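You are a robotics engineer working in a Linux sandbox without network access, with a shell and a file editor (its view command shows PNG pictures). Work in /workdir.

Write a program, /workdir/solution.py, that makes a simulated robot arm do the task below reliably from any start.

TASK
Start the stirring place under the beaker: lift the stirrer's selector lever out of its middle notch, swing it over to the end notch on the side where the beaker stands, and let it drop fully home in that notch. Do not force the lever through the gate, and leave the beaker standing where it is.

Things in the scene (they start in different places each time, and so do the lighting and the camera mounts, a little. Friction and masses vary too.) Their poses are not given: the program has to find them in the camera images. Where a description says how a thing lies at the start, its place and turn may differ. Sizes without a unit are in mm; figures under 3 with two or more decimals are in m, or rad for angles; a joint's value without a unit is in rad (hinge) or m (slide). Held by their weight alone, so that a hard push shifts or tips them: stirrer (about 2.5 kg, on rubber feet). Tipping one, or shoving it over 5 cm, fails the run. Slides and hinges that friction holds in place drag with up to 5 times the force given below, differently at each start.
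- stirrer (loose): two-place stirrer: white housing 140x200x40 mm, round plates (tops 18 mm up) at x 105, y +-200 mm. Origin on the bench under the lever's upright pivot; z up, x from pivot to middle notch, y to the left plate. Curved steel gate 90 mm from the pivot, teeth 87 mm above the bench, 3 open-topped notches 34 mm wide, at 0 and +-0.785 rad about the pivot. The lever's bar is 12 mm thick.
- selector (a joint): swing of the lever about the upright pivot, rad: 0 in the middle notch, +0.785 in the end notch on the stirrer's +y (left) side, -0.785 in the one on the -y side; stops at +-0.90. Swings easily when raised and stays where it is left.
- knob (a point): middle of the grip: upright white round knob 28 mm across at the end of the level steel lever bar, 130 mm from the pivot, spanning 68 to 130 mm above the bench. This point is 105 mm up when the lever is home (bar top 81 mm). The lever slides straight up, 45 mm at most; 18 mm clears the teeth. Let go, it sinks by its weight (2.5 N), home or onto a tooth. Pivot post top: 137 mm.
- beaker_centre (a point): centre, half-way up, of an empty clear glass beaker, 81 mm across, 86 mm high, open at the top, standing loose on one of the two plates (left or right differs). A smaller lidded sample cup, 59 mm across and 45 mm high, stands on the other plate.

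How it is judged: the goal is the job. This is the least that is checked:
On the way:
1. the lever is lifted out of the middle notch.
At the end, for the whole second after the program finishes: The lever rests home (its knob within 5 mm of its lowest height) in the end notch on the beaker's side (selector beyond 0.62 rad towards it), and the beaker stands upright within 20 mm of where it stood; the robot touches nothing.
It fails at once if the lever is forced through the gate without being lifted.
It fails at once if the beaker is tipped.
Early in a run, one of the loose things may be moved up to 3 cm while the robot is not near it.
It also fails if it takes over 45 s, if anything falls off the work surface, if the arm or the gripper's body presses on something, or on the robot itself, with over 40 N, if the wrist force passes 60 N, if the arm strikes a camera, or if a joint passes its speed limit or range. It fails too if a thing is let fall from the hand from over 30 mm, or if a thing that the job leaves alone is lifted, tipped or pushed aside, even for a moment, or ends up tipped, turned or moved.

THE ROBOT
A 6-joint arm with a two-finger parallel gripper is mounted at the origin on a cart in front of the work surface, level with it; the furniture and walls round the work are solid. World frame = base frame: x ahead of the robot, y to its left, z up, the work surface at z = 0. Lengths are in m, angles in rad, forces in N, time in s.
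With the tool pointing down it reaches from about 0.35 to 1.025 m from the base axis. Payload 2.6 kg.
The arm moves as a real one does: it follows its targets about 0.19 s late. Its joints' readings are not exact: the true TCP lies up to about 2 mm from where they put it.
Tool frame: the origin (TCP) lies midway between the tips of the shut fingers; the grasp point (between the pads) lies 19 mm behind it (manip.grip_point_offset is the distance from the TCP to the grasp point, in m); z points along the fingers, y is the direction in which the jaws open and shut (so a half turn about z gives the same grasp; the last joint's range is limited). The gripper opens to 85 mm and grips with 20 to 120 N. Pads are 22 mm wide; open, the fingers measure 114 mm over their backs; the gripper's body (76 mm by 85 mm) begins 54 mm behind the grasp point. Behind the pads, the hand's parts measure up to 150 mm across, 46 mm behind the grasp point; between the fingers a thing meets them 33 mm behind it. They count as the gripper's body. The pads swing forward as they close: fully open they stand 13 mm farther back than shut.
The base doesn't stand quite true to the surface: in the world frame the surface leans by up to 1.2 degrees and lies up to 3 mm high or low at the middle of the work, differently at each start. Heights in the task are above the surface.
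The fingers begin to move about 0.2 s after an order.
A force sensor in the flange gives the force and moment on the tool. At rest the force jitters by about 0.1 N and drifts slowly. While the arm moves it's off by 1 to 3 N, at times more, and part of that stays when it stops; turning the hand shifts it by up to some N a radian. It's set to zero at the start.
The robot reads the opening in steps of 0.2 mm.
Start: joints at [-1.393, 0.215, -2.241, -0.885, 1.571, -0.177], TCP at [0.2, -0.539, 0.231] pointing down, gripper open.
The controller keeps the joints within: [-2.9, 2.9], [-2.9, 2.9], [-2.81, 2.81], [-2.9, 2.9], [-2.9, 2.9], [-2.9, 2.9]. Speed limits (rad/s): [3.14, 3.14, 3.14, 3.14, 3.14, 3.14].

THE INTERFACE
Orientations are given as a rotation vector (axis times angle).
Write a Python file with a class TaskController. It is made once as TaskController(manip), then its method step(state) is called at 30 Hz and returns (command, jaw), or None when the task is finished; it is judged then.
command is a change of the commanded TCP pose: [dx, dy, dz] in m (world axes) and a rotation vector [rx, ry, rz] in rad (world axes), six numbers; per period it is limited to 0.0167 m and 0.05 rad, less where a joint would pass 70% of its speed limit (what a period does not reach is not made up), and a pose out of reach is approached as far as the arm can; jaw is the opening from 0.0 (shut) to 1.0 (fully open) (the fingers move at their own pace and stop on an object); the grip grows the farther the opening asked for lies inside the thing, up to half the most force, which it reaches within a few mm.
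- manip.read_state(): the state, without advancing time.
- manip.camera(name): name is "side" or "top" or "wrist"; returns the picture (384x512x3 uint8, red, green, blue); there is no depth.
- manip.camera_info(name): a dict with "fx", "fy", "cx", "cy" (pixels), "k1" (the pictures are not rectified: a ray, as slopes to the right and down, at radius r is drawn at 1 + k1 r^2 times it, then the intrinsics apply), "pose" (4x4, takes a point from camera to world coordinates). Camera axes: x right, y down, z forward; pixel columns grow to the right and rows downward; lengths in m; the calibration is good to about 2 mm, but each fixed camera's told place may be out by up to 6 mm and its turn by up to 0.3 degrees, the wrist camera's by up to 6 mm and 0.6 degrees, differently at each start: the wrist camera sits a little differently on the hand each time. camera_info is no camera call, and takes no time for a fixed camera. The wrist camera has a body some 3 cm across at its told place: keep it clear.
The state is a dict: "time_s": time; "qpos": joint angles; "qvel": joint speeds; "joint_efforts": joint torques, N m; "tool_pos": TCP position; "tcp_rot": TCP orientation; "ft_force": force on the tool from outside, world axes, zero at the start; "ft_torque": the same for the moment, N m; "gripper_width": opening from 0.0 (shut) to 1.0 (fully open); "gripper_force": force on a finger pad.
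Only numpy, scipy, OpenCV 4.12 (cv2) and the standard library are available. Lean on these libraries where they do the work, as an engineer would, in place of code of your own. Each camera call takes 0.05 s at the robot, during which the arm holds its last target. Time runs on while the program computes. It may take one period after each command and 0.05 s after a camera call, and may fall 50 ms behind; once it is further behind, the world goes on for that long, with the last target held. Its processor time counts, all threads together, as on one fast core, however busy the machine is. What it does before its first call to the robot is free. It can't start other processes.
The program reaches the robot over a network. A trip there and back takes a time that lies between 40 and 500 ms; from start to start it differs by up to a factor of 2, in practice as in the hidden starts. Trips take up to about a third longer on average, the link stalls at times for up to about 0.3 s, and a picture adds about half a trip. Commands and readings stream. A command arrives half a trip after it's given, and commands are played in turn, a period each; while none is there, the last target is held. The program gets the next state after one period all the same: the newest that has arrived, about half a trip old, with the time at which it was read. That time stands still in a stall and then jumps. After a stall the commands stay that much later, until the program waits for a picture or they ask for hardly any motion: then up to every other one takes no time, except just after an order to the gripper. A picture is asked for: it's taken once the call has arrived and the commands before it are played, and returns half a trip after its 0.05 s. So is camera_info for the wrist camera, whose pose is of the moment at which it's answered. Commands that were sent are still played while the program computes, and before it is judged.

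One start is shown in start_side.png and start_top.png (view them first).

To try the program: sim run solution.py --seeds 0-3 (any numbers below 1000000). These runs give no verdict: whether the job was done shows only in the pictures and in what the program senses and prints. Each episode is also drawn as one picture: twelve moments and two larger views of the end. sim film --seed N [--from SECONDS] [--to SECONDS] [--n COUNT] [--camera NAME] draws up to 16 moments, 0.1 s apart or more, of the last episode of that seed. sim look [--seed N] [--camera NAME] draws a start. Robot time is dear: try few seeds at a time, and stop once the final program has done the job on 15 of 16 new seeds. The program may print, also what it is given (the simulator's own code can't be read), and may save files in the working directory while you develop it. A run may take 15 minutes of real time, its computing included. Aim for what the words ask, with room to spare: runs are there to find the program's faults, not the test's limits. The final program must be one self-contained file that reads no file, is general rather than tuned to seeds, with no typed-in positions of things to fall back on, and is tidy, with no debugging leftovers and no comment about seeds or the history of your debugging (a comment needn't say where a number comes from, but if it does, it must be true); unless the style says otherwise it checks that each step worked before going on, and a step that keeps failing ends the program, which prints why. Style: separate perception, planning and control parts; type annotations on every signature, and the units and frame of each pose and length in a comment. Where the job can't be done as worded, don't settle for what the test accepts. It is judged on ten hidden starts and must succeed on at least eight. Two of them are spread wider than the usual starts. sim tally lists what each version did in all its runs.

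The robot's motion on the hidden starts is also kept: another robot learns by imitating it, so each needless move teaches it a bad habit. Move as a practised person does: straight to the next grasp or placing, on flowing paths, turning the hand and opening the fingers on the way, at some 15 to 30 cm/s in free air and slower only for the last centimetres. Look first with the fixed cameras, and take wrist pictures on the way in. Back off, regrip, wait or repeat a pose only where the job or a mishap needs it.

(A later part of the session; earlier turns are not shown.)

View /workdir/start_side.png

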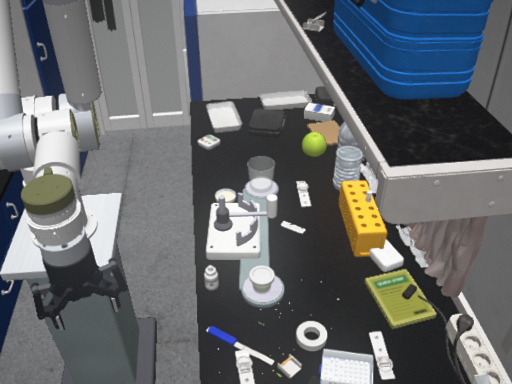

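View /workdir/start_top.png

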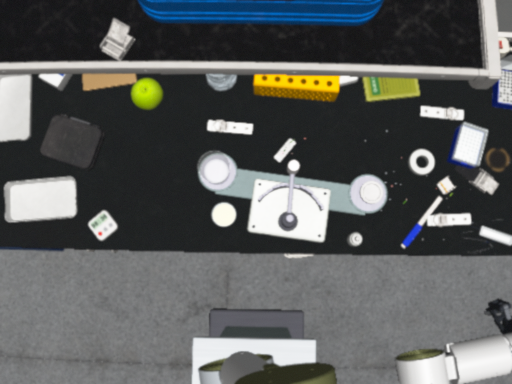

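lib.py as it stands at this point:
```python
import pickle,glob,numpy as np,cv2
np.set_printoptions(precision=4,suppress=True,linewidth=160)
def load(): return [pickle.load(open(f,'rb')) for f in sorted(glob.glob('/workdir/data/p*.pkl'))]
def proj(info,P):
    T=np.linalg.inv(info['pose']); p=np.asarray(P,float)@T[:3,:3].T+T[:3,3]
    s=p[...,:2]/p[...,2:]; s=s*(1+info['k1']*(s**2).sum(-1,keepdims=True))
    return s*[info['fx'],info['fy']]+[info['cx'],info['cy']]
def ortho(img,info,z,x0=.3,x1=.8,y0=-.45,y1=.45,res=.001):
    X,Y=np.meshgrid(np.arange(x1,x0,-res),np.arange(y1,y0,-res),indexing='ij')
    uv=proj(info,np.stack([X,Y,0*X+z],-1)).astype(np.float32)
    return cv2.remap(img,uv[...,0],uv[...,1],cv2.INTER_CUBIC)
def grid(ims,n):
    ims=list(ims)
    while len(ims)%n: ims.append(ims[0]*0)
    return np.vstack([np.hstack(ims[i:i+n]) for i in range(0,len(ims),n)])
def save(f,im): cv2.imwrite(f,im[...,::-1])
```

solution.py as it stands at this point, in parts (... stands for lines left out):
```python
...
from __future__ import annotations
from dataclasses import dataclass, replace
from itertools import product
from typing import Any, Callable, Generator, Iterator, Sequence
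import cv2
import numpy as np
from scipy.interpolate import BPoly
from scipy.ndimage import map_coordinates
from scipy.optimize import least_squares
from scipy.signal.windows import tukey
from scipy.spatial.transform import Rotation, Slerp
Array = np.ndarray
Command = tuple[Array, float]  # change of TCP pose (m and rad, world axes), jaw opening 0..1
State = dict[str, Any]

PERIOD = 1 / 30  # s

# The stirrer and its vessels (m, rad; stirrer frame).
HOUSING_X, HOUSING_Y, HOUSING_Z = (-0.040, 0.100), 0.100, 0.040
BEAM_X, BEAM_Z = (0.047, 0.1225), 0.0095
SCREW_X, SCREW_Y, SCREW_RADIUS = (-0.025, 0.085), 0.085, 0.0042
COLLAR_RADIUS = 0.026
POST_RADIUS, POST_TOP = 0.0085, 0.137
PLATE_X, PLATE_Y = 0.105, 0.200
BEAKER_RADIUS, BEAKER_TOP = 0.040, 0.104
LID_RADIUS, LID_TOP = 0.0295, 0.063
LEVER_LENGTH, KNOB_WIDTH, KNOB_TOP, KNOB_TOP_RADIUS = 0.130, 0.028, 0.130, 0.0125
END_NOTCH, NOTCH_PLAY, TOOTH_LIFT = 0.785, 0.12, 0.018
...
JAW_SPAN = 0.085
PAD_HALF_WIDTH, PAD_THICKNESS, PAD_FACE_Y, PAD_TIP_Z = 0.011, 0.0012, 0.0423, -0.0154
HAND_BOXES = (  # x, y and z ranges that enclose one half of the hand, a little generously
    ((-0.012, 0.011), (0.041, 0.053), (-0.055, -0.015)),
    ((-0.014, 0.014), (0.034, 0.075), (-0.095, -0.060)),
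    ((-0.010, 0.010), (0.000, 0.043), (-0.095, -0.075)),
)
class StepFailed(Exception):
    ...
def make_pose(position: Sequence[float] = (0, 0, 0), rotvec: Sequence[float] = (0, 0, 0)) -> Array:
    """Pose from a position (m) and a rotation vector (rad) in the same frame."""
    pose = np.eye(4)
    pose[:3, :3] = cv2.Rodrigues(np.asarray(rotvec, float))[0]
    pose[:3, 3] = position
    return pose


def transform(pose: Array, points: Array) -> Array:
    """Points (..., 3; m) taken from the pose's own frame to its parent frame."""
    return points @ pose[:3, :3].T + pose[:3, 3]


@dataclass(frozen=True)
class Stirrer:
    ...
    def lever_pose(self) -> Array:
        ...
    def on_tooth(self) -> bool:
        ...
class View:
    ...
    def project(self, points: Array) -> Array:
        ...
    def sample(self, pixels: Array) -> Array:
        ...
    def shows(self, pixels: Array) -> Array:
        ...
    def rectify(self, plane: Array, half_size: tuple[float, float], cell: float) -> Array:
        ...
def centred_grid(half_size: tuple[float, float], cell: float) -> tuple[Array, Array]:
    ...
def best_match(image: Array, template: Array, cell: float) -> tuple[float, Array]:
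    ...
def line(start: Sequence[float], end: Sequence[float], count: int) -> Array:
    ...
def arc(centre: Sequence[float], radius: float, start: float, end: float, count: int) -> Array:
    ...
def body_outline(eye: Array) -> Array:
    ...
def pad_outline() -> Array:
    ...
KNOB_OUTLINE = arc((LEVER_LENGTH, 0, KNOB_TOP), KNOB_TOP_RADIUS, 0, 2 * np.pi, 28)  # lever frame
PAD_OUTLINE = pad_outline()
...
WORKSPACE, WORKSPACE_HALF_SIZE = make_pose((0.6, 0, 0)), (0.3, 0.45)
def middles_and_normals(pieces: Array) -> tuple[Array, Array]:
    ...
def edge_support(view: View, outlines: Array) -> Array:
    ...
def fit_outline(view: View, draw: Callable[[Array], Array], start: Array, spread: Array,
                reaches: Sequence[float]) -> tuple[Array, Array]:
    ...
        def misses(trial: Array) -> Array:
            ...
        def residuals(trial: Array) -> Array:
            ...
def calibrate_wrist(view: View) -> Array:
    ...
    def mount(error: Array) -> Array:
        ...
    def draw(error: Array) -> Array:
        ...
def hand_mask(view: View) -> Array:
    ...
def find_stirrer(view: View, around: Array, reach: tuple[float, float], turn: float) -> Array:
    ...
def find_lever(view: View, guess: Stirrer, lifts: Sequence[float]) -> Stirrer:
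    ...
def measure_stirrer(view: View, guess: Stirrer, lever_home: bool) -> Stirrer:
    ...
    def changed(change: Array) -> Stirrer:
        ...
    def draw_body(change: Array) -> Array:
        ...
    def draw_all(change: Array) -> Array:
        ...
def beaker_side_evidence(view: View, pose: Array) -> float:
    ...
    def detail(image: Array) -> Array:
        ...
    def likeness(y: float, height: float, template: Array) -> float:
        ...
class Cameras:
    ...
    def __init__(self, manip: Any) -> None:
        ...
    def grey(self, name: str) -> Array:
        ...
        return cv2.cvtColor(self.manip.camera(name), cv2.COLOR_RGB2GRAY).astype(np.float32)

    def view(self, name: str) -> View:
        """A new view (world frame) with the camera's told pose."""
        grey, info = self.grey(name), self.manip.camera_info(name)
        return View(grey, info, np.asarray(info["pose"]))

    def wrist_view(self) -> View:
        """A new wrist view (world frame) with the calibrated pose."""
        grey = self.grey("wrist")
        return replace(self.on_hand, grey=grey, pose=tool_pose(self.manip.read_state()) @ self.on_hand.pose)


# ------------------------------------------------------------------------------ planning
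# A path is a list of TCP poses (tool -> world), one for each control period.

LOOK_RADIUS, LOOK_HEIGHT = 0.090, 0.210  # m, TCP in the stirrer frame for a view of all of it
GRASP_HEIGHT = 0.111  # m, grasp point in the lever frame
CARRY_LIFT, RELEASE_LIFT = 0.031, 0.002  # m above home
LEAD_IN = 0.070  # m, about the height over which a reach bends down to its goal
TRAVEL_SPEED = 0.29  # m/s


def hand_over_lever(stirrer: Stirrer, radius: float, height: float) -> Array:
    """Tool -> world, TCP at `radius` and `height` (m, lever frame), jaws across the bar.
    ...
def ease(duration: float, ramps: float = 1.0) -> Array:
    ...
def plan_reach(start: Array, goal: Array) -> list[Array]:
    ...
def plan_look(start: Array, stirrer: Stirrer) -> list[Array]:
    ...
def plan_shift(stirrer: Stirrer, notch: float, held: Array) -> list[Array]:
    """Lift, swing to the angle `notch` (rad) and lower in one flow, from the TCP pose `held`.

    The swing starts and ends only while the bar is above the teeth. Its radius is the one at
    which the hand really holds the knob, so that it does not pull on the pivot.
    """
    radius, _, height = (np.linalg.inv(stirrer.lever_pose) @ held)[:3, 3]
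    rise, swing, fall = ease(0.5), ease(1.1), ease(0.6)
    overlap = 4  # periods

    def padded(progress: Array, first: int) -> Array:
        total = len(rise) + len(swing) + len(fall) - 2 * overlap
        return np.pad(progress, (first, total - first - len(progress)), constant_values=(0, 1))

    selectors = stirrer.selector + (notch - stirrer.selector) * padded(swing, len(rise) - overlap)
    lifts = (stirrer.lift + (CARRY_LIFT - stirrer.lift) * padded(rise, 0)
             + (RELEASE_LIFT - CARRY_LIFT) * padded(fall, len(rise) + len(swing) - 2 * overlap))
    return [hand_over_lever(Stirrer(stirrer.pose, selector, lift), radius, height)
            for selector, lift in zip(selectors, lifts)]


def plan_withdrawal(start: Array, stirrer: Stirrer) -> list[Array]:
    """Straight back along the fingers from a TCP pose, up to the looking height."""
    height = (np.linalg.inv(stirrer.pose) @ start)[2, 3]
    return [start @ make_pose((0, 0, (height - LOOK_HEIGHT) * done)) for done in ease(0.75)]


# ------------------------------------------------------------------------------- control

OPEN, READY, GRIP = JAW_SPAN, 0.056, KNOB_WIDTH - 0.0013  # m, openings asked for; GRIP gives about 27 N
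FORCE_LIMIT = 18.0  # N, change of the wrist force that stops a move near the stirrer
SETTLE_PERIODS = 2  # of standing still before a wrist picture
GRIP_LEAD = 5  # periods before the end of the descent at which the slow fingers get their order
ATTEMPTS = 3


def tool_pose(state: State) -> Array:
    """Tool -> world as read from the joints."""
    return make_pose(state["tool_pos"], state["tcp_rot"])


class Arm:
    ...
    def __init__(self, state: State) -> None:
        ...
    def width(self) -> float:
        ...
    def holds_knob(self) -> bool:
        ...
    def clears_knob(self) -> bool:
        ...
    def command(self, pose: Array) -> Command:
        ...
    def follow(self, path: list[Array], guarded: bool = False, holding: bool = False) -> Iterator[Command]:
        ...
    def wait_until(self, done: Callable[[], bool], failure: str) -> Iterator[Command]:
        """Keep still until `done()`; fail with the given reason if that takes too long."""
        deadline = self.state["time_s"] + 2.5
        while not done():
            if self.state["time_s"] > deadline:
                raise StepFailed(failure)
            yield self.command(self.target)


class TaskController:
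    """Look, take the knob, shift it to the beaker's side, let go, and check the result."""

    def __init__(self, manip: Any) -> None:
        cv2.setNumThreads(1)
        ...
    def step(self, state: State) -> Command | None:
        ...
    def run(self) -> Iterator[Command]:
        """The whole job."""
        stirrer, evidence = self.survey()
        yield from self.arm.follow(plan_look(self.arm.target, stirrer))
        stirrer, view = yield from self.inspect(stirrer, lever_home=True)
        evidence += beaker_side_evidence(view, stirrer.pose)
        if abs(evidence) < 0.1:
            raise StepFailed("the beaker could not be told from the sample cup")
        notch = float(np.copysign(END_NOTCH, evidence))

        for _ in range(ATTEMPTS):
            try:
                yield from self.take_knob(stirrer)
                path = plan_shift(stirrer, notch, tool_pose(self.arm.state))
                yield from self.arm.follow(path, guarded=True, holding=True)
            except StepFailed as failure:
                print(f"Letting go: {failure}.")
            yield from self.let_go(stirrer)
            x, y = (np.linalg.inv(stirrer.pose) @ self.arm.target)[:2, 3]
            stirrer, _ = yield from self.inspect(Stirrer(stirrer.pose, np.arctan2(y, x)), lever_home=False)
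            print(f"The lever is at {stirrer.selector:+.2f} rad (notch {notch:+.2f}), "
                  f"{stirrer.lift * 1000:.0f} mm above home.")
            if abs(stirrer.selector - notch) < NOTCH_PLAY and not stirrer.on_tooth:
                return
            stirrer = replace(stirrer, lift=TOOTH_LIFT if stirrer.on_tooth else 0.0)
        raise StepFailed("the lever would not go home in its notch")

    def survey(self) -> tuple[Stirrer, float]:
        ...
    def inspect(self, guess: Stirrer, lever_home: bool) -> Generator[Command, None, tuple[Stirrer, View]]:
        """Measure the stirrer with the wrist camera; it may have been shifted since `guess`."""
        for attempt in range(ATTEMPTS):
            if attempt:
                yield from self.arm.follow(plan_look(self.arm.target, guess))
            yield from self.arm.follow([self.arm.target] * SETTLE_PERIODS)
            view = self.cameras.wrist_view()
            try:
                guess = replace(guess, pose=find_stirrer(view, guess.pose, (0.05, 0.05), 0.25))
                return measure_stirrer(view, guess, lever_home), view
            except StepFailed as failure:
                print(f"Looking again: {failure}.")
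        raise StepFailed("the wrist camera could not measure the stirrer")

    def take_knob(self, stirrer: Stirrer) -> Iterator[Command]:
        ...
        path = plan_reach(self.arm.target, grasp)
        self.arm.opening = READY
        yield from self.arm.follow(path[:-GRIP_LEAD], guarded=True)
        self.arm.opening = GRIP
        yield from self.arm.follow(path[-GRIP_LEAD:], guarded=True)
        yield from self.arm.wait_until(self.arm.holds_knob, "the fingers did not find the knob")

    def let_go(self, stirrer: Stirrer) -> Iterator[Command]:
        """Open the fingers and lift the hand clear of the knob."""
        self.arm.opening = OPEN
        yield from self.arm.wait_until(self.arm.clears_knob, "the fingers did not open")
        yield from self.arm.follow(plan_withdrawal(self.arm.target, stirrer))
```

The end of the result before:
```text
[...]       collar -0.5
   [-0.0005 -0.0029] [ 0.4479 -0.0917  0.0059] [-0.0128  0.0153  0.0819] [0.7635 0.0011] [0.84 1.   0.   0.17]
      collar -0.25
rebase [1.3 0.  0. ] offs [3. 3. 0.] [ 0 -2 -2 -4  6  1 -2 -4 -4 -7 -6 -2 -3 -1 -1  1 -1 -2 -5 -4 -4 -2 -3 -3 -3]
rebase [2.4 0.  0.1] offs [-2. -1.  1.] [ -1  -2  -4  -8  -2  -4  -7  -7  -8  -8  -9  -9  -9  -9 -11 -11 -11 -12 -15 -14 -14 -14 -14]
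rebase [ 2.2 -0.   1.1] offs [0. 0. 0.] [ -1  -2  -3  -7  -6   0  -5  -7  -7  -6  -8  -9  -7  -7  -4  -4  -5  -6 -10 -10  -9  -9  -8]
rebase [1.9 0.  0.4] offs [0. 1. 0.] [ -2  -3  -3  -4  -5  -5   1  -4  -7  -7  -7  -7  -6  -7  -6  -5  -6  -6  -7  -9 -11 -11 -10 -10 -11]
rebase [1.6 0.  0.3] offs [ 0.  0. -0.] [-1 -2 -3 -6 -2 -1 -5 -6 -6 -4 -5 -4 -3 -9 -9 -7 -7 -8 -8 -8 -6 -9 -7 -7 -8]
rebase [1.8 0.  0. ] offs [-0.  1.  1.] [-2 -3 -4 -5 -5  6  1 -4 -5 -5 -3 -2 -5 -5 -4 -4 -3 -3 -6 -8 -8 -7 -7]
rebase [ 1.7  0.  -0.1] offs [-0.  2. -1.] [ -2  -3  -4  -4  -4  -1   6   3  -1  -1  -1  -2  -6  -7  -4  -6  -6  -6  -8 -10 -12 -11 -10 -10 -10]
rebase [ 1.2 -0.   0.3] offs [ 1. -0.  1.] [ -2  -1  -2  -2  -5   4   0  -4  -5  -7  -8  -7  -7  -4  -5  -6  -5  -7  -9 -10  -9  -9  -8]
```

```bash
cd /workdir; python3 - <<'E'
from lib import *
for f in sorted(glob.glob('d3/*'))[-8:]:
    log,pics,infos=pickle.load(open(f,'rb'))
    k=[i for i,l in enumerate(log) if l[2]<.08][0]
    print([round(abs(p[2]['qvel']).max(),3) for p in pics],[round(abs(l[0]['qvel']).max(),2) for l in log[k-3:k+3]])
s=open('solution.py').read()
def rep(a,b):
    global s
    assert a in s,a
    s=s.replace(a,b)
rep("COLLAR_RADIUS = 0.026","COLLAR_RADIUS = 0.0255")
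rep("CARRY_LIFT, RELEASE_LIFT = 0.031, 0.002  # m above home","CARRY_LIFT = 0.031  # m above home, midway between clearing the teeth and the slide's stop")
rep('''    """Lift, swing to the angle `notch` (rad) and lower in one flow, from the TCP pose `held`.

    The swing starts and ends only while the bar is above the teeth. Its radius is the one at
    which the hand really holds the knob, so that it does not pull on the pivot.
    """
    radius, _, height = (np.linalg.inv(stirrer.lever_pose) @ held)[:3, 3]
    rise, swing, fall = ease(0.5), ease(1.1), ease(0.6)
''','''    """Lift, swing to the angle `notch` (rad) and lower in one flow, from the TCP position `held` (m, world).

    The swing starts and ends only while the bar is above the teeth.
    """
    radius, _, height = transform(np.linalg.inv(stirrer.lever_pose), held)
    rise, swing, fall = ease(0.5), ease(0.5 + 0.8 * abs(notch - stirrer.selector), 0.8), ease(0.6)
''')
rep('''    lifts = (stirrer.lift + (CARRY_LIFT - stirrer.lift) * padded(rise, 0)
             + (RELEASE_LIFT - CARRY_LIFT) * padded(fall, len(rise) + len(swing) - 2 * overlap))''','''    lifts = (stirrer.lift + (CARRY_LIFT - stirrer.lift) * padded(rise, 0)
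             - CARRY_LIFT * padded(fall, len(rise) + len(swing) - 2 * overlap))''')
rep("ease(0.75)]","ease(0.8)]")
rep("FORCE_LIMIT = 18.0","FORCE_LIMIT = 25.0")
rep('''                path = plan_shift(stirrer, notch, tool_pose(self.arm.state))
                yield from self.arm.follow(path, guarded=True, holding=True)
''','''                yield from self.shift_lever(stirrer, notch)
''')
rep('''    def let_go(''','''    def shift_lever(self, stirrer: Stirrer, notch: float) -> Iterator[Command]:
        """Carry the gripped lever to the angle `notch` (rad) and set it down."""
        # The arm stops a little off its target; an arc midway between the two strains the pivot least.
        held = (self.arm.target[:3, 3] + self.arm.state["tool_pos"]) / 2
        yield from self.arm.follow(plan_shift(stirrer, notch, held), guarded=True, holding=True)

    def let_go(''')
rep('''(self.arm.target, stirrer))
        stirrer, view''','''(self.arm.target, stirrer))
        stirrer, view''')
rep('''        yield from self.arm.follow(plan_withdrawal(self.arm.target, stirrer))
''','''        yield from self.arm.follow(plan_withdrawal(self.arm.target, stirrer))
        yield from self.arm.come_to_rest()
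''')
rep('''            view = self.cameras.wrist_view()
''','''            grey = self.cameras.grey("wrist")
            self.arm.state = self.manip.read_state()
            yield from self.arm.come_to_rest()  # waits only if a stalled link has left the state old
            view = self.cameras.wrist_view(grey, tool_pose(self.arm.state))
''')
rep('''    def wrist_view(self) -> View:
        """A new wrist view (world frame) with the calibrated pose."""
        grey = self.grey("wrist")
        return replace(self.on_hand, grey=grey, pose=tool_pose(self.manip.read_state()) @ self.on_hand.pose)''','''    def wrist_view(self, grey: Array, tool: Array) -> View:
        """The calibrated view (world frame) of a wrist picture taken at the pose `tool` (tool -> world)."""
        return replace(self.on_hand, grey=grey, pose=tool @ self.on_hand.pose)''')
rep('''            yield self.command(self.target)

''','''            yield self.command(self.target)

    def come_to_rest(self) -> Iterator[Command]:
        """Keep the target until the joints are reported nearly still."""
        yield from self.wait_until(lambda: np.abs(self.state["qvel"]).max() < REST_SPEED,
                                   "the arm did not come to rest")

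''')
rep("SETTLE_PERIODS = 2","REST_SPEED = 0.08  # rad/s, of the fastest joint\nSETTLE_PERIODS = 2")
a=s.index("def tool_pose");b=s.index("class Arm")
tp=s[a:b];s=s[:a]+s[b:]
rep("def transform(",tp+"def transform(")
open('solution.py','w').write(s)
E
cat solution.py
```

```text
[np.float64(0.001), np.float64(0.001), np.float64(0.001), np.float64(0.051), np.float64(0.224), np.float64(0.046), np.float64(0.01)] [np.float64(0.35), np.float64(0.3), np.float64(0.28), np.float64(0.25), np.float64(0.02), np.float64(0.01)]
[np.float64(0.004), np.float64(0.004), np.float64(0.002), np.float64(0.081), np.float64(0.134), np.float64(0.017), np.float64(0.006)] [np.float64(0.41), np.float64(0.4), np.float64(0.39), np.float64(0.37), np.float64(0.04), np.float64(0.03)]
[np.float64(0.001), np.float64(0.001), np.float64(0.001), np.float64(0.062), np.float64(0.21), np.float64(0.022), np.float64(0.006)] [np.float64(0.38), np.float64(0.35), np.float64(0.31), np.float64(0.27), np.float64(0.05), np.float64(0.04)]
[np.float64(0.001), np.float64(0.001), np.float64(0.0), np.float64(0.051), np.float64(0.172), np.float64(0.017), np.float64(0.004)] [np.float64(0.39), np.float64(0.37), np.float64(0.35), np.float64(0.32), np.float64(0.04), np.float64(0.03)]
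[np.float64(0.0), np.float64(0.002), np.float64(0.001), np.float64(0.06), np.float64(0.189), np.float64(0.017), np.float64(0.006)] [np.float64(0.4), np.float64(0.37), np.float64(0.33), np.float64(0.29), np.float64(0.03), np.float64(0.02)]
[np.float64(0.001), np.float64(0.001), np.float64(0.001), np.float64(0.063), np.float64(0.125), np.float64(0.009), np.float64(0.005)] [np.float64(0.44), np.float64(0.42), np.float64(0.38), np.float64(0.34), np.float64(0.03), np.float64(0.02)]
[np.float64(0.001), np.float64(0.0), np.float64(0.001), np.float64(0.045), np.float64(0.157), np.float64(0.009), np.float64(0.003)] [np.float64(0.37), np.float64(0.36), np.float64(0.34), np.float64(0.33), np.float64(0.02), np.float64(0.02)]
[np.float64(0.006), np.float64(0.001), np.float64(0.001), np.float64(0.04), np.float64(0.125), np.float64(0.011), np.float64(0.003)] [np.float64(0.38), np.float64(0.37), np.float64(0.36), np.float64(0.34), np.float64(0.02), np.float64(0.02)]
"""Move a two-place stirrer's selector lever to the end notch on the beaker's side.

Units are m, rad, N and s; picture coordinates are in pixels. A pose is a 4x4 matrix
that takes points from a thing's own frame to the frame named beside it.
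  world:   the robot's base; x ahead, y left, z up.
  stirrer: origin on the bench under the pivot; x to the middle notch, y left, z up.
  lever:   the stirrer frame, swung by the selector angle and raised by the lift.
  tool:    origin at the TCP; z along the fingers, y along the jaws' travel.
"""
from __future__ import annotations

from dataclasses import dataclass, replace
from itertools import product
from typing import Any, Callable, Generator, Iterator, Sequence

import cv2
import numpy as np
from scipy.interpolate import BPoly
from scipy.ndimage import map_coordinates
from scipy.optimize import least_squares
from scipy.signal.windows import tukey
from scipy.spatial.transform import Rotation, Slerp

Array = np.ndarray
Command = tuple[Array, float]  # change of TCP pose (m and rad, world axes), jaw opening 0..1
State = dict[str, Any]

PERIOD = 1 / 30  # s

# The stirrer and its vessels (m, rad; stirrer frame).
HOUSING_X, HOUSING_Y, HOUSING_Z = (-0.040, 0.100), 0.100, 0.040
BEAM_X, BEAM_Z = (0.047, 0.1225), 0.0095
SCREW_X, SCREW_Y, SCREW_RADIUS = (-0.025, 0.085), 0.085, 0.0042
COLLAR_RADIUS = 0.0255
POST_RADIUS, POST_TOP = 0.0085, 0.137
PLATE_X, PLATE_Y = 0.105, 0.200
BEAKER_RADIUS, BEAKER_TOP = 0.040, 0.104
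LID_RADIUS, LID_TOP = 0.0295, 0.063
LEVER_LENGTH, KNOB_WIDTH, KNOB_TOP, KNOB_TOP_RADIUS = 0.130, 0.028, 0.130, 0.0125
END_NOTCH, NOTCH_PLAY, TOOTH_LIFT = 0.785, 0.12, 0.018

# The gripper (m; tool frame, fingers fully open).
JAW_SPAN = 0.085
PAD_HALF_WIDTH, PAD_THICKNESS, PAD_FACE_Y, PAD_TIP_Z = 0.011, 0.0012, 0.0423, -0.0154
HAND_BOXES = (  # x, y and z ranges that enclose one half of the hand, a little generously
    ((-0.012, 0.011), (0.041, 0.053), (-0.055, -0.015)),
    ((-0.014, 0.014), (0.034, 0.075), (-0.095, -0.060)),
    ((-0.010, 0.010), (0.000, 0.043), (-0.095, -0.075)),
)


class StepFailed(Exception):
    """A step of the job did not work; the message says why."""


def make_pose(position: Sequence[float] = (0, 0, 0), rotvec: Sequence[float] = (0, 0, 0)) -> Array:
    """Pose from a position (m) and a rotation vector (rad) in the same frame."""
    pose = np.eye(4)
    pose[:3, :3] = cv2.Rodrigues(np.asarray(rotvec, float))[0]
    pose[:3, 3] = position
    return pose


def tool_pose(state: State) -> Array:
    """Tool -> world as read from the joints."""
    return make_pose(state["tool_pos"], state["tcp_rot"])


def transform(pose: Array, points: Array) -> Array:
    """Points (..., 3; m) taken from the pose's own frame to its parent frame."""
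    return points @ pose[:3, :3].T + pose[:3, 3]


@dataclass(frozen=True)
class Stirrer:
    """Where the stirrer stands and how its lever is set."""

    pose: Array  # stirrer -> world
    selector: float = 0.0  # rad from the middle notch, positive to the left
    lift: float = 0.0  # m above home

    @property
    def lever_pose(self) -> Array:
        """Lever -> world."""
        return self.pose @ make_pose((0, 0, self.lift), (0, 0, self.selector))

    @property
    def on_tooth(self) -> bool:
        """Whether the lever rests on a tooth of the gate rather than home in a notch."""
        return self.lift > TOOTH_LIFT / 2


# ---------------------------------------------------------------------------- perception

@dataclass(frozen=True)
class View:
    """A grey picture with the camera that took it."""

    grey: Array
    lens: dict[str, Any]  # fx, fy, cx, cy (pixels) and k1
    pose: Array  # camera -> the frame in which points are given, as a rule the world
    hidden: Array | None = None  # mask of the pixels that the hand covers

    def project(self, points: Array) -> Array:
        """Pixels (..., 2) at which points (..., 3; m) are drawn."""
        local = (points - self.pose[:3, 3]) @ self.pose[:3, :3]
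        slope = local[..., :2] / local[..., 2:]
        slope *= 1 + self.lens["k1"] * np.sum(slope**2, axis=-1, keepdims=True)
        return slope * (self.lens["fx"], self.lens["fy"]) + (self.lens["cx"], self.lens["cy"])

    def sample(self, pixels: Array) -> Array:
        """Grey levels at pixels (..., 2)."""
        return map_coordinates(self.grey, [pixels[..., 1], pixels[..., 0]], order=1, mode="nearest")

    def shows(self, pixels: Array) -> Array:
        """Whether the scene can be seen at pixels (..., 2)."""
        hidden = np.zeros(self.grey.shape, np.uint8) if self.hidden is None else self.hidden
        return map_coordinates(hidden, [pixels[..., 1], pixels[..., 0]], order=0, cval=1) == 0

    def rectify(self, plane: Array, half_size: tuple[float, float], cell: float) -> Array:
        """Map of the xy plane of the pose `plane` about its origin, rows along x (sizes in m)."""
        x, y = centred_grid(half_size, cell)
        pixels = self.project(transform(plane, np.stack([x, y, np.zeros_like(x)], axis=-1)))
        return cv2.remap(self.grey, pixels.astype(np.float32), None, cv2.INTER_LINEAR,
                         borderMode=cv2.BORDER_REPLICATE)


def centred_grid(half_size: tuple[float, float], cell: float) -> tuple[Array, Array]:
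    """x and y (m) of the cells of a grid about the origin, rows along x."""
    rows, columns = (round(half / cell) for half in half_size)
    x, y = np.mgrid[-rows:rows + 1, -columns:columns + 1] * cell
    return x, y


def best_match(image: Array, template: Array, cell: float) -> tuple[float, Array]:
    """Correlation and xy offset (m, from the map's centre) of a template's best place on a map."""
    scores = cv2.matchTemplate(image, template.astype(np.float32), cv2.TM_CCOEFF_NORMED)
    peak = np.array(np.unravel_index(np.argmax(scores), scores.shape))
    return float(scores.max()), (peak - (np.array(scores.shape) - 1) / 2) * cell


# An outline is an array (n, 2, 3) of short edge pieces, each from a first to a second point (m).
# Seen from the camera, the brighter side of an edge lies to the left of that direction.

def line(start: Sequence[float], end: Sequence[float], count: int) -> Array:
    """Outline of a straight edge."""
    points = np.linspace(start, end, count + 1)
    return np.stack([points[:-1], points[1:]], axis=1)


def arc(centre: Sequence[float], radius: float, start: float, end: float, count: int) -> Array:
    """Outline of a level arc between two angles; anticlockwise if it is brighter inside."""
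    angles = line([start], [end], count)[..., 0]
    radius /= np.cos((end - start) / count / 2)
    return centre + radius * np.stack([np.cos(angles), np.sin(angles), 0 * angles], axis=-1)


def body_outline(eye: Array) -> Array:
    """The clear edges of the stirrer's fixed parts, seen from the point `eye` above (stirrer frame)."""
    # The housing's edges are rounded, so its silhouette lies a little inside and below them.
    back, front = HOUSING_X[0] + 0.0004, HOUSING_X[1]
    side, shoulder = HOUSING_Y - 0.0012, HOUSING_Z - 0.0045
    parts = [
        line((back, 0.085, shoulder), (back, 0.030, shoulder), 10),
        line((back, -0.030, shoulder), (back, -0.085, shoulder), 10),
        line((BEAM_X[1], -0.140, BEAM_Z), (BEAM_X[1], -0.030, BEAM_Z), 10),
        line((BEAM_X[1], 0.030, BEAM_Z), (BEAM_X[1], 0.140, BEAM_Z), 10),
        line((BEAM_X[0], 0.190, BEAM_Z), (BEAM_X[0], 0.125, BEAM_Z), 6),
        line((BEAM_X[0], -0.125, BEAM_Z), (BEAM_X[0], -0.190, BEAM_Z), 6),
        arc((0, 0, POST_TOP), POST_RADIUS, 0, 2 * np.pi, 16),
    ]
    # A side whose wall faces the eye has no clear edge.
    if eye[1] < HOUSING_Y:
        parts.append(line((front - 0.015, side, shoulder), (back + 0.015, side, shoulder), 14))
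    if eye[1] > -HOUSING_Y:
        parts.append(line((back + 0.015, -side, shoulder), (front - 0.015, -side, shoulder), 14))
    facing = np.arctan2(eye[1], eye[0])
    parts += [arc((0, 0, HOUSING_Z), COLLAR_RADIUS, facing + first, facing + last, 6)
              for first, last in ((1.3, 0.5), (-0.5, -1.3))]
    parts += [arc((x, y, HOUSING_Z + 0.001), SCREW_RADIUS, 2 * np.pi, 0, 8)
              for x in SCREW_X for y in (-SCREW_Y, SCREW_Y)]
    return np.concatenate(parts)


def pad_outline() -> Array:
    """The edges of the two dark pad faces as the wrist camera sees them (tool frame)."""
    x, y = PAD_HALF_WIDTH, -PAD_FACE_Y
    one = np.concatenate([
        line((x, y - PAD_THICKNESS, PAD_TIP_Z - 0.031), (x, y - PAD_THICKNESS, PAD_TIP_Z - 0.004), 12),
        line((x - 0.004, y, PAD_TIP_Z), (0.002 - x, y, PAD_TIP_Z), 12),
        line((-x, y, PAD_TIP_Z - 0.002), (-x, y, PAD_TIP_Z - 0.012), 5),
    ])
    return np.concatenate([one, one[:, ::-1] * (1, -1, 1)])


KNOB_OUTLINE = arc((LEVER_LENGTH, 0, KNOB_TOP), KNOB_TOP_RADIUS, 0, 2 * np.pi, 28)  # lever frame
PAD_OUTLINE = pad_outline()

# The part of the work surface that is searched (m, world): what the arm reaches in front of it.
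WORKSPACE, WORKSPACE_HALF_SIZE = make_pose((0.6, 0, 0)), (0.3, 0.45)


def middles_and_normals(pieces: Array) -> tuple[Array, Array]:
    """Middles of edge pieces (..., 2, 2; pixels), and unit normals to their brighter side."""
    along = pieces[..., 1, :] - pieces[..., 0, :]
    normals = along[..., ::-1] * (1, -1) / np.linalg.norm(along, axis=-1, keepdims=True)
    return pieces.mean(axis=-2), normals


def edge_support(view: View, outlines: Array) -> Array:
    """How well each of some outlines (..., n, 2, 2; pixels) lies on the picture's edges."""
    middles, normals = middles_and_normals(outlines)
    contrast = view.sample(middles + 2 * normals) - view.sample(middles - 2 * normals)
    return np.clip(contrast, -40, 40).sum(axis=-1)


def fit_outline(view: View, draw: Callable[[Array], Array], start: Array, spread: Array,
                reaches: Sequence[float]) -> tuple[Array, Array]:
    """Fit parameters so that the outline `draw(parameters)`, in pixels, lies on the picture's edges.

    The parameters are expected within about `spread` of zero. Each round looks for the edges
    within the next of `reaches` (pixels). Returns the parameters, and for each piece
    whether it lies on an edge (1), does not (0) or is hidden (NaN).
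    """
    min_contrast, edge_noise, tolerance = 8.0, 0.8, 1.2  # grey levels, pixels, pixels
    parameters = start
    for reach in reaches:
        middles, normals = middles_and_normals(draw(parameters))
        offsets = np.arange(-reach, reach + 0.1, 0.25)
        probes = middles[:, None] + offsets[:, None] * normals[:, None]
        contrast = view.sample(probes + normals[:, None]) - view.sample(probes - normals[:, None])
        visible = view.shows(middles)
        found = visible & (contrast.max(axis=1) > min_contrast)
        edges = middles + offsets[contrast.argmax(axis=1), None] * normals

        def misses(trial: Array) -> Array:
            return np.sum((draw(trial).mean(axis=1) - edges) * normals, axis=1)

        def residuals(trial: Array) -> Array:
            softened = reach / 4 * np.arcsinh(misses(trial)[found] / (reach / 4))  # stray edges count little
            return np.concatenate([softened / edge_noise, trial / spread])

        parameters = least_squares(residuals, parameters, x_scale=spread, ftol=1e-3, max_nfev=12).x
    return parameters, np.where(visible, found & (np.abs(misses(parameters)) < tolerance), np.nan)


def calibrate_wrist(view: View) -> Array:
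    """Camera -> tool pose, corrected by where the open pads appear; `view` is in the tool frame."""
    steps = np.linspace(-0.0075, 0.0075, 11)
    shifts = np.stack(np.meshgrid(steps, steps, steps[::2]), axis=-1).reshape(-1, 3)
    shift = shifts[edge_support(view, view.project(PAD_OUTLINE - shifts[:, None, None])).argmax()]

    def mount(error: Array) -> Array:
        return make_pose(error[:3]) @ view.pose @ make_pose(rotvec=error[3:])

    def draw(error: Array) -> Array:
        return replace(view, pose=mount(error)).project(PAD_OUTLINE)

    spread = np.array([0.003, 0.003, 0.003, 0.004, 0.004, 0.004])
    error, on_edge = fit_outline(view, draw, np.r_[shift, 0, 0, 0], spread, (4, 2))
    if not np.nanmean(on_edge) > 0.7:
        print("The pads are not clear in the wrist picture; using the camera's told place.")
        return view.pose
    return mount(error)


def hand_mask(view: View) -> Array:
    """Mask of the pixels that the open hand covers; `view` is a wrist view in the tool frame."""
    mask = np.zeros(view.grey.shape, np.uint8)
    for box, mirror in product(HAND_BOXES, (1, -1)):
        corners = view.project(np.array(list(product(*box))) * (1, mirror, 1))
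        cv2.fillConvexPoly(mask, cv2.convexHull(np.round(corners).astype(np.int32)), 1)
    return mask


def find_stirrer(view: View, around: Array, reach: tuple[float, float], turn: float) -> Array:
    """Rough stirrer -> world pose, within `reach` (m, x and y) and `turn` (rad) of the pose `around`."""
    cell, half_size = 0.004, (0.110, 0.150)
    middle = np.mean(HOUSING_X)
    plane = around @ make_pose((middle, 0, HOUSING_Z))
< truncated lines 289-325 >
...change: Array) -> Array:
        stirrer = changed(change)
        return view.project(np.concatenate([transform(stirrer.pose, body),
                                            transform(stirrer.lever_pose, KNOB_OUTLINE)]))

    spread = np.array([0.01, 0.01, 0.005, 0.008, 0.008, 0.05, 1.0, 1e-4 if lever_home else 0.02])
    change, _ = fit_outline(view, draw_body, np.zeros(6), spread[:6], (9, 4))
    lifts = [0.0] if lever_home else np.linspace(0, TOOTH_LIFT, 4)
    rough = find_lever(view, replace(guess, pose=changed(change).pose), lifts)
    change, on_edge = fit_outline(view, draw_all, np.r_[change, rough.selector, rough.lift], spread, (3, 2))
    body_seen, knob_seen = np.nanmean(on_edge[:len(body)]), np.nanmean(on_edge[len(body):])
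    if not (body_seen > 0.5 and knob_seen > 0.4):
        raise StepFailed(f"only {body_seen:.0%} of the stirrer's and {knob_seen:.0%} of the knob's edges fit")
    return changed(change)


def beaker_side_evidence(view: View, pose: Array) -> float:
    """Above zero if the beaker seems to stand on the left plate of a stirrer at `pose` (-> world).

    Over each plate it looks for the beaker's thin bright rim and for the cup's bright lid.
    """
    cell, half_size = 0.0015, (0.085, 0.085)
    radius = np.hypot(*centred_grid((0.051, 0.051), cell))
    rim = cv2.GaussianBlur((np.abs(radius - BEAKER_RADIUS) < 0.0015).astype(np.float32), (0, 0), 1)
    lid = cv2.GaussianBlur((radius < LID_RADIUS).astype(np.float32), (0, 0), 1)

    def detail(image: Array) -> Array:
        return np.tanh((image - cv2.GaussianBlur(image, (0, 0), 2.5)) / 10)

    def likeness(y: float, height: float, template: Array) -> float:
        image = view.rectify(pose @ make_pose((PLATE_X, y, height)), half_size, cell)
        return best_match(detail(image), detail(60 * template), cell)[0]

    left, right = (likeness(y, BEAKER_TOP, rim) - likeness(y, LID_TOP, lid) for y in (PLATE_Y, -PLATE_Y))
    return left - right


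class Cameras:
    """Takes the pictures and keeps the wrist camera's calibration."""

    def __init__(self, manip: Any) -> None:
        """Calibrate the wrist camera; the arm must be at rest with the fingers open."""
        self.manip = manip
        view = self.view("wrist")
        view = replace(view, pose=np.linalg.inv(tool_pose(manip.read_state())) @ view.pose)
        view = replace(view, pose=calibrate_wrist(view))
        self.on_hand = replace(view, hidden=hand_mask(view))  # wrist view in the tool frame

    def grey(self, name: str) -> Array:
        """A new grey picture from a camera."""
        return cv2.cvtColor(self.manip.camera(name), cv2.COLOR_RGB2GRAY).astype(np.float32)

    def view(self, name: str) -> View:
        """A new view (world frame) with the camera's told pose."""
        grey, info = self.grey(name), self.manip.camera_info(name)
        return View(grey, info, np.asarray(info["pose"]))

    def wrist_view(self, grey: Array, tool: Array) -> View:
        """The calibrated view (world frame) of a wrist picture taken at the pose `tool` (tool -> world)."""
        return replace(self.on_hand, grey=grey, pose=tool @ self.on_hand.pose)


# ------------------------------------------------------------------------------ planning
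# A path is a list of TCP poses (tool -> world), one for each control period.

LOOK_RADIUS, LOOK_HEIGHT = 0.090, 0.210  # m, TCP in the stirrer frame for a view of all of it
GRASP_HEIGHT = 0.111  # m, grasp point in the lever frame
CARRY_LIFT = 0.031  # m above home, midway between clearing the teeth and the slide's stop
LEAD_IN = 0.070  # m, about the height over which a reach bends down to its goal
TRAVEL_SPEED = 0.29  # m/s


def hand_over_lever(stirrer: Stirrer, radius: float, height: float) -> Array:
    """Tool -> world, TCP at `radius` and `height` (m, lever frame), jaws across the bar.

    The fingers point down, and the wrist camera is on the outside, looking in at the pivot.
    """
    return stirrer.lever_pose @ make_pose((radius, 0, height), (np.pi, 0, 0))


def ease(duration: float, ramps: float = 1.0) -> Array:
    """Progress 0..1 per period over `duration` (s), speeding up or slowing down for the share `ramps`."""
    speed = tukey(round(duration / PERIOD) + 2, ramps)[1:-1]
    return np.minimum(np.cumsum(speed) / speed.sum(), 1.0)


def plan_reach(start: Array, goal: Array) -> list[Array]:
    """A smooth path between TCP poses that comes in to the goal along the fingers."""
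    first, last = start[:3, 3], goal[:3, 3]
    above = last - LEAD_IN * goal[:3, 2]
    controls = np.array([first, first + 0.4 * (above - first), above, last])
    curve = BPoly(controls[:, None], [0, 1])
    along = np.linspace(0, 1, 200)
    lengths = np.r_[0, np.cumsum(np.linalg.norm(np.diff(curve(along), axis=0), axis=1))]
    ramp_time = 0.6  # s
    duration = max(lengths[-1] / TRAVEL_SPEED + ramp_time, 1.0)
    progress = ease(duration, min(2 * ramp_time / duration, 1.0))
    positions = curve(np.interp(progress * lengths[-1], lengths, along))
    turns = Slerp([0, 1], Rotation.from_matrix([start[:3, :3], goal[:3, :3]]))(progress)
    return [make_pose(position, turn) for position, turn in zip(positions, turns.as_rotvec())]


def plan_look(start: Array, stirrer: Stirrer) -> list[Array]:
    """From a TCP pose to the one above the lever from which the wrist camera sees the whole stirrer."""
    return plan_reach(start, hand_over_lever(stirrer, LOOK_RADIUS, LOOK_HEIGHT))


def plan_shift(stirrer: Stirrer, notch: float, held: Array) -> list[Array]:
    """Lift, swing to the angle `notch` (rad) and lower in one flow, from the TCP position `held` (m, world).

    The swing starts and ends only while the bar is above the teeth.
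    """
    radius, _, height = transform(np.linalg.inv(stirrer.lever_pose), held)
    rise, swing, fall = ease(0.5), ease(0.5 + 0.8 * abs(notch - stirrer.selector), 0.8), ease(0.6)
    overlap = 4  # periods

    def padded(progress: Array, first: int) -> Array:
        total = len(rise) + len(swing) + len(fall) - 2 * overlap
        return np.pad(progress, (first, total - first - len(progress)), constant_values=(0, 1))

    selectors = stirrer.selector + (notch - stirrer.selector) * padded(swing, len(rise) - overlap)
    lifts = (stirrer.lift + (CARRY_LIFT - stirrer.lift) * padded(rise, 0)
             - CARRY_LIFT * padded(fall, len(rise) + len(swing) - 2 * overlap))
    return [hand_over_lever(Stirrer(stirrer.pose, selector, lift), radius, height)
            for selector, lift in zip(selectors, lifts)]


def plan_withdrawal(start: Array, stirrer: Stirrer) -> list[Array]:
    """Straight back along the fingers from a TCP pose, up to the looking height."""
    height = (np.linalg.inv(stirrer.pose) @ start)[2, 3]
    return [start @ make_pose((0, 0, (height - LOOK_HEIGHT) * done)) for done in ease(0.8)]


# ------------------------------------------------------------------------------- control

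OPEN, READY, GRIP = JAW_SPAN, 0.056, KNOB_WIDTH - 0.0013  # m, openings asked for; GRIP gives about 27 N
FORCE_LIMIT = 25.0  # N, change of the wrist force that stops a move near the stirrer
REST_SPEED = 0.08  # rad/s, of the fastest joint
SETTLE_PERIODS = 2  # of standing still before a wrist picture
GRIP_LEAD = 5  # periods before the end of the descent at which the slow fingers get their order
ATTEMPTS = 3


class Arm:
    """Turns paths and finger orders into commands, and watches the sensors meanwhile."""

    def __init__(self, state: State) -> None:
        self.state = state
        self.target = tool_pose(state)  # tool -> world, as last commanded
        self.opening = OPEN  # m, as last commanded

    @property
    def width(self) -> float:
        """The measured opening (m)."""
        return self.state["gripper_width"] * JAW_SPAN

    def holds_knob(self) -> bool:
        """Whether the pads press on something as wide as the knob."""
        return abs(self.width - KNOB_WIDTH) < 0.003 and self.state["gripper_force"] > 5.0

    def clears_knob(self) -> bool:
        """Whether the fingers are open wider than the knob."""
        return self.width > KNOB_WIDTH + 0.002

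    def command(self, pose: Array) -> Command:
        """The command that takes the target to `pose` (tool -> world)."""
        turn = Rotation.from_matrix(pose[:3, :3] @ self.target[:3, :3].T).as_rotvec()
        change = np.r_[pose[:3, 3] - self.target[:3, 3], turn]
        self.target = pose
        return change, self.opening / JAW_SPAN

    def follow(self, path: list[Array], guarded: bool = False, holding: bool = False) -> Iterator[Command]:
        """Follow a path; stop on a hard push if `guarded`, and on losing the knob if `holding`."""
        force_before = np.array(self.state["ft_force"])
        for pose in path:
            push = np.linalg.norm(self.state["ft_force"] - force_before)
            if guarded and push > FORCE_LIMIT:
                raise StepFailed(f"the hand met {push:.0f} N of resistance")
            if holding and abs(self.width - KNOB_WIDTH) > 0.004:
                raise StepFailed("the knob slipped out of the fingers")
            yield self.command(pose)

    def wait_until(self, done: Callable[[], bool], failure: str) -> Iterator[Command]:
        """Keep still until `done()`; fail with the given reason if that takes too long."""
        deadline = self.state["time_s"] + 2.5
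        while not done():
            if self.state["time_s"] > deadline:
                raise StepFailed(failure)
            yield self.command(self.target)

    def come_to_rest(self) -> Iterator[Command]:
        """Keep the target until the joints are reported nearly still."""
        yield from self.wait_until(lambda: np.abs(self.state["qvel"]).max() < REST_SPEED,
                                   "the arm did not come to rest")


class TaskController:
    """Look, take the knob, shift it to the beaker's side, let go, and check the result."""

    def __init__(self, manip: Any) -> None:
        cv2.setNumThreads(1)
        self.manip = manip
        self.cameras = Cameras(manip)
        self.arm = Arm(manip.read_state())
        self.commands = self.run()

    def step(self, state: State) -> Command | None:
        """The next command, or None when the job is done or given up."""
        self.arm.state = state
        try:
            return next(self.commands, None)
        except StepFailed as failure:
            print(f"Giving up: {failure}.")
            return None

    def run(self) -> Iterator[Command]:
        """The whole job."""
        stirrer, evidence = self.survey()
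        yield from self.arm.follow(plan_look(self.arm.target, stirrer))
        stirrer, view = yield from self.inspect(stirrer, lever_home=True)
        evidence += beaker_side_evidence(view, stirrer.pose)
        if abs(evidence) < 0.1:
            raise StepFailed("the beaker could not be told from the sample cup")
        notch = float(np.copysign(END_NOTCH, evidence))

        for _ in range(ATTEMPTS):
            try:
                yield from self.take_knob(stirrer)
                yield from self.shift_lever(stirrer, notch)
            except StepFailed as failure:
                print(f"Letting go: {failure}.")
            yield from self.let_go(stirrer)
            x, y = (np.linalg.inv(stirrer.pose) @ self.arm.target)[:2, 3]
            stirrer, _ = yield from self.inspect(Stirrer(stirrer.pose, np.arctan2(y, x)), lever_home=False)
            print(f"The lever is at {stirrer.selector:+.2f} rad (notch {notch:+.2f}), "
                  f"{stirrer.lift * 1000:.0f} mm above home.")
            if abs(stirrer.selector - notch) < NOTCH_PLAY and not stirrer.on_tooth:
                return
            stirrer = replace(stirrer, lift=TOOTH_LIFT if stirrer.on_tooth else 0.0)
        raise StepFailed("the lever would not go home in its notch")

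    def survey(self) -> tuple[Stirrer, float]:
        """The stirrer's rough place, and evidence for the beaker's side, from the fixed cameras."""
        for _ in range(ATTEMPTS):
            try:
                pose = find_stirrer(self.cameras.view("top"), WORKSPACE, WORKSPACE_HALF_SIZE, 0.7)
                return Stirrer(pose), beaker_side_evidence(self.cameras.view("side"), pose)
            except StepFailed as failure:
                print(f"Looking again: {failure}.")
        raise StepFailed("the top camera does not show the stirrer")

    def inspect(self, guess: Stirrer, lever_home: bool) -> Generator[Command, None, tuple[Stirrer, View]]:
        """Measure the stirrer with the wrist camera; it may have been shifted since `guess`."""
        for attempt in range(ATTEMPTS):
            if attempt:
                yield from self.arm.follow(plan_look(self.arm.target, guess))
            yield from self.arm.follow([self.arm.target] * SETTLE_PERIODS)
            grey = self.cameras.grey("wrist")
            self.arm.state = self.manip.read_state()
            yield from self.arm.come_to_rest()  # waits only if a stalled link has left the state old
            view = self.cameras.wrist_view(grey, tool_pose(self.arm.state))
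            try:
                guess = replace(guess, pose=find_stirrer(view, guess.pose, (0.05, 0.05), 0.25))
                return measure_stirrer(view, guess, lever_home), view
            except StepFailed as failure:
                print(f"Looking again: {failure}.")
        raise StepFailed("the wrist camera could not measure the stirrer")

    def take_knob(self, stirrer: Stirrer) -> Iterator[Command]:
        """From rest above the lever, go down round the knob and grip it."""
        # The controller's target cannot be read, but the arm has now come to rest on it.
        self.arm.target = tool_pose(self.manip.read_state())
        grasp = hand_over_lever(stirrer, LEVER_LENGTH, GRASP_HEIGHT - self.manip.grip_point_offset)
        path = plan_reach(self.arm.target, grasp)
        self.arm.opening = READY
        yield from self.arm.follow(path[:-GRIP_LEAD], guarded=True)
        self.arm.opening = GRIP
        yield from self.arm.follow(path[-GRIP_LEAD:], guarded=True)
        yield from self.arm.wait_until(self.arm.holds_knob, "the fingers did not find the knob")

    def shift_lever(self, stirrer: Stirrer, notch: float) -> Iterator[Command]:
        """Carry the gripped lever to the angle `notch` (rad) and set it down."""
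        # The arm stops a little off its target; an arc midway between the two strains the pivot least.
        held = (self.arm.target[:3, 3] + self.arm.state["tool_pos"]) / 2
        yield from self.arm.follow(plan_shift(stirrer, notch, held), guarded=True, holding=True)

    def let_go(self, stirrer: Stirrer) -> Iterator[Command]:
        """Open the fingers and lift the hand clear of the knob."""
        self.arm.opening = OPEN
        yield from self.arm.wait_until(self.arm.clears_knob, "the fingers did not open")
        yield from self.arm.follow(plan_withdrawal(self.arm.target, stirrer))
        yield from self.arm.come_to_rest()
```

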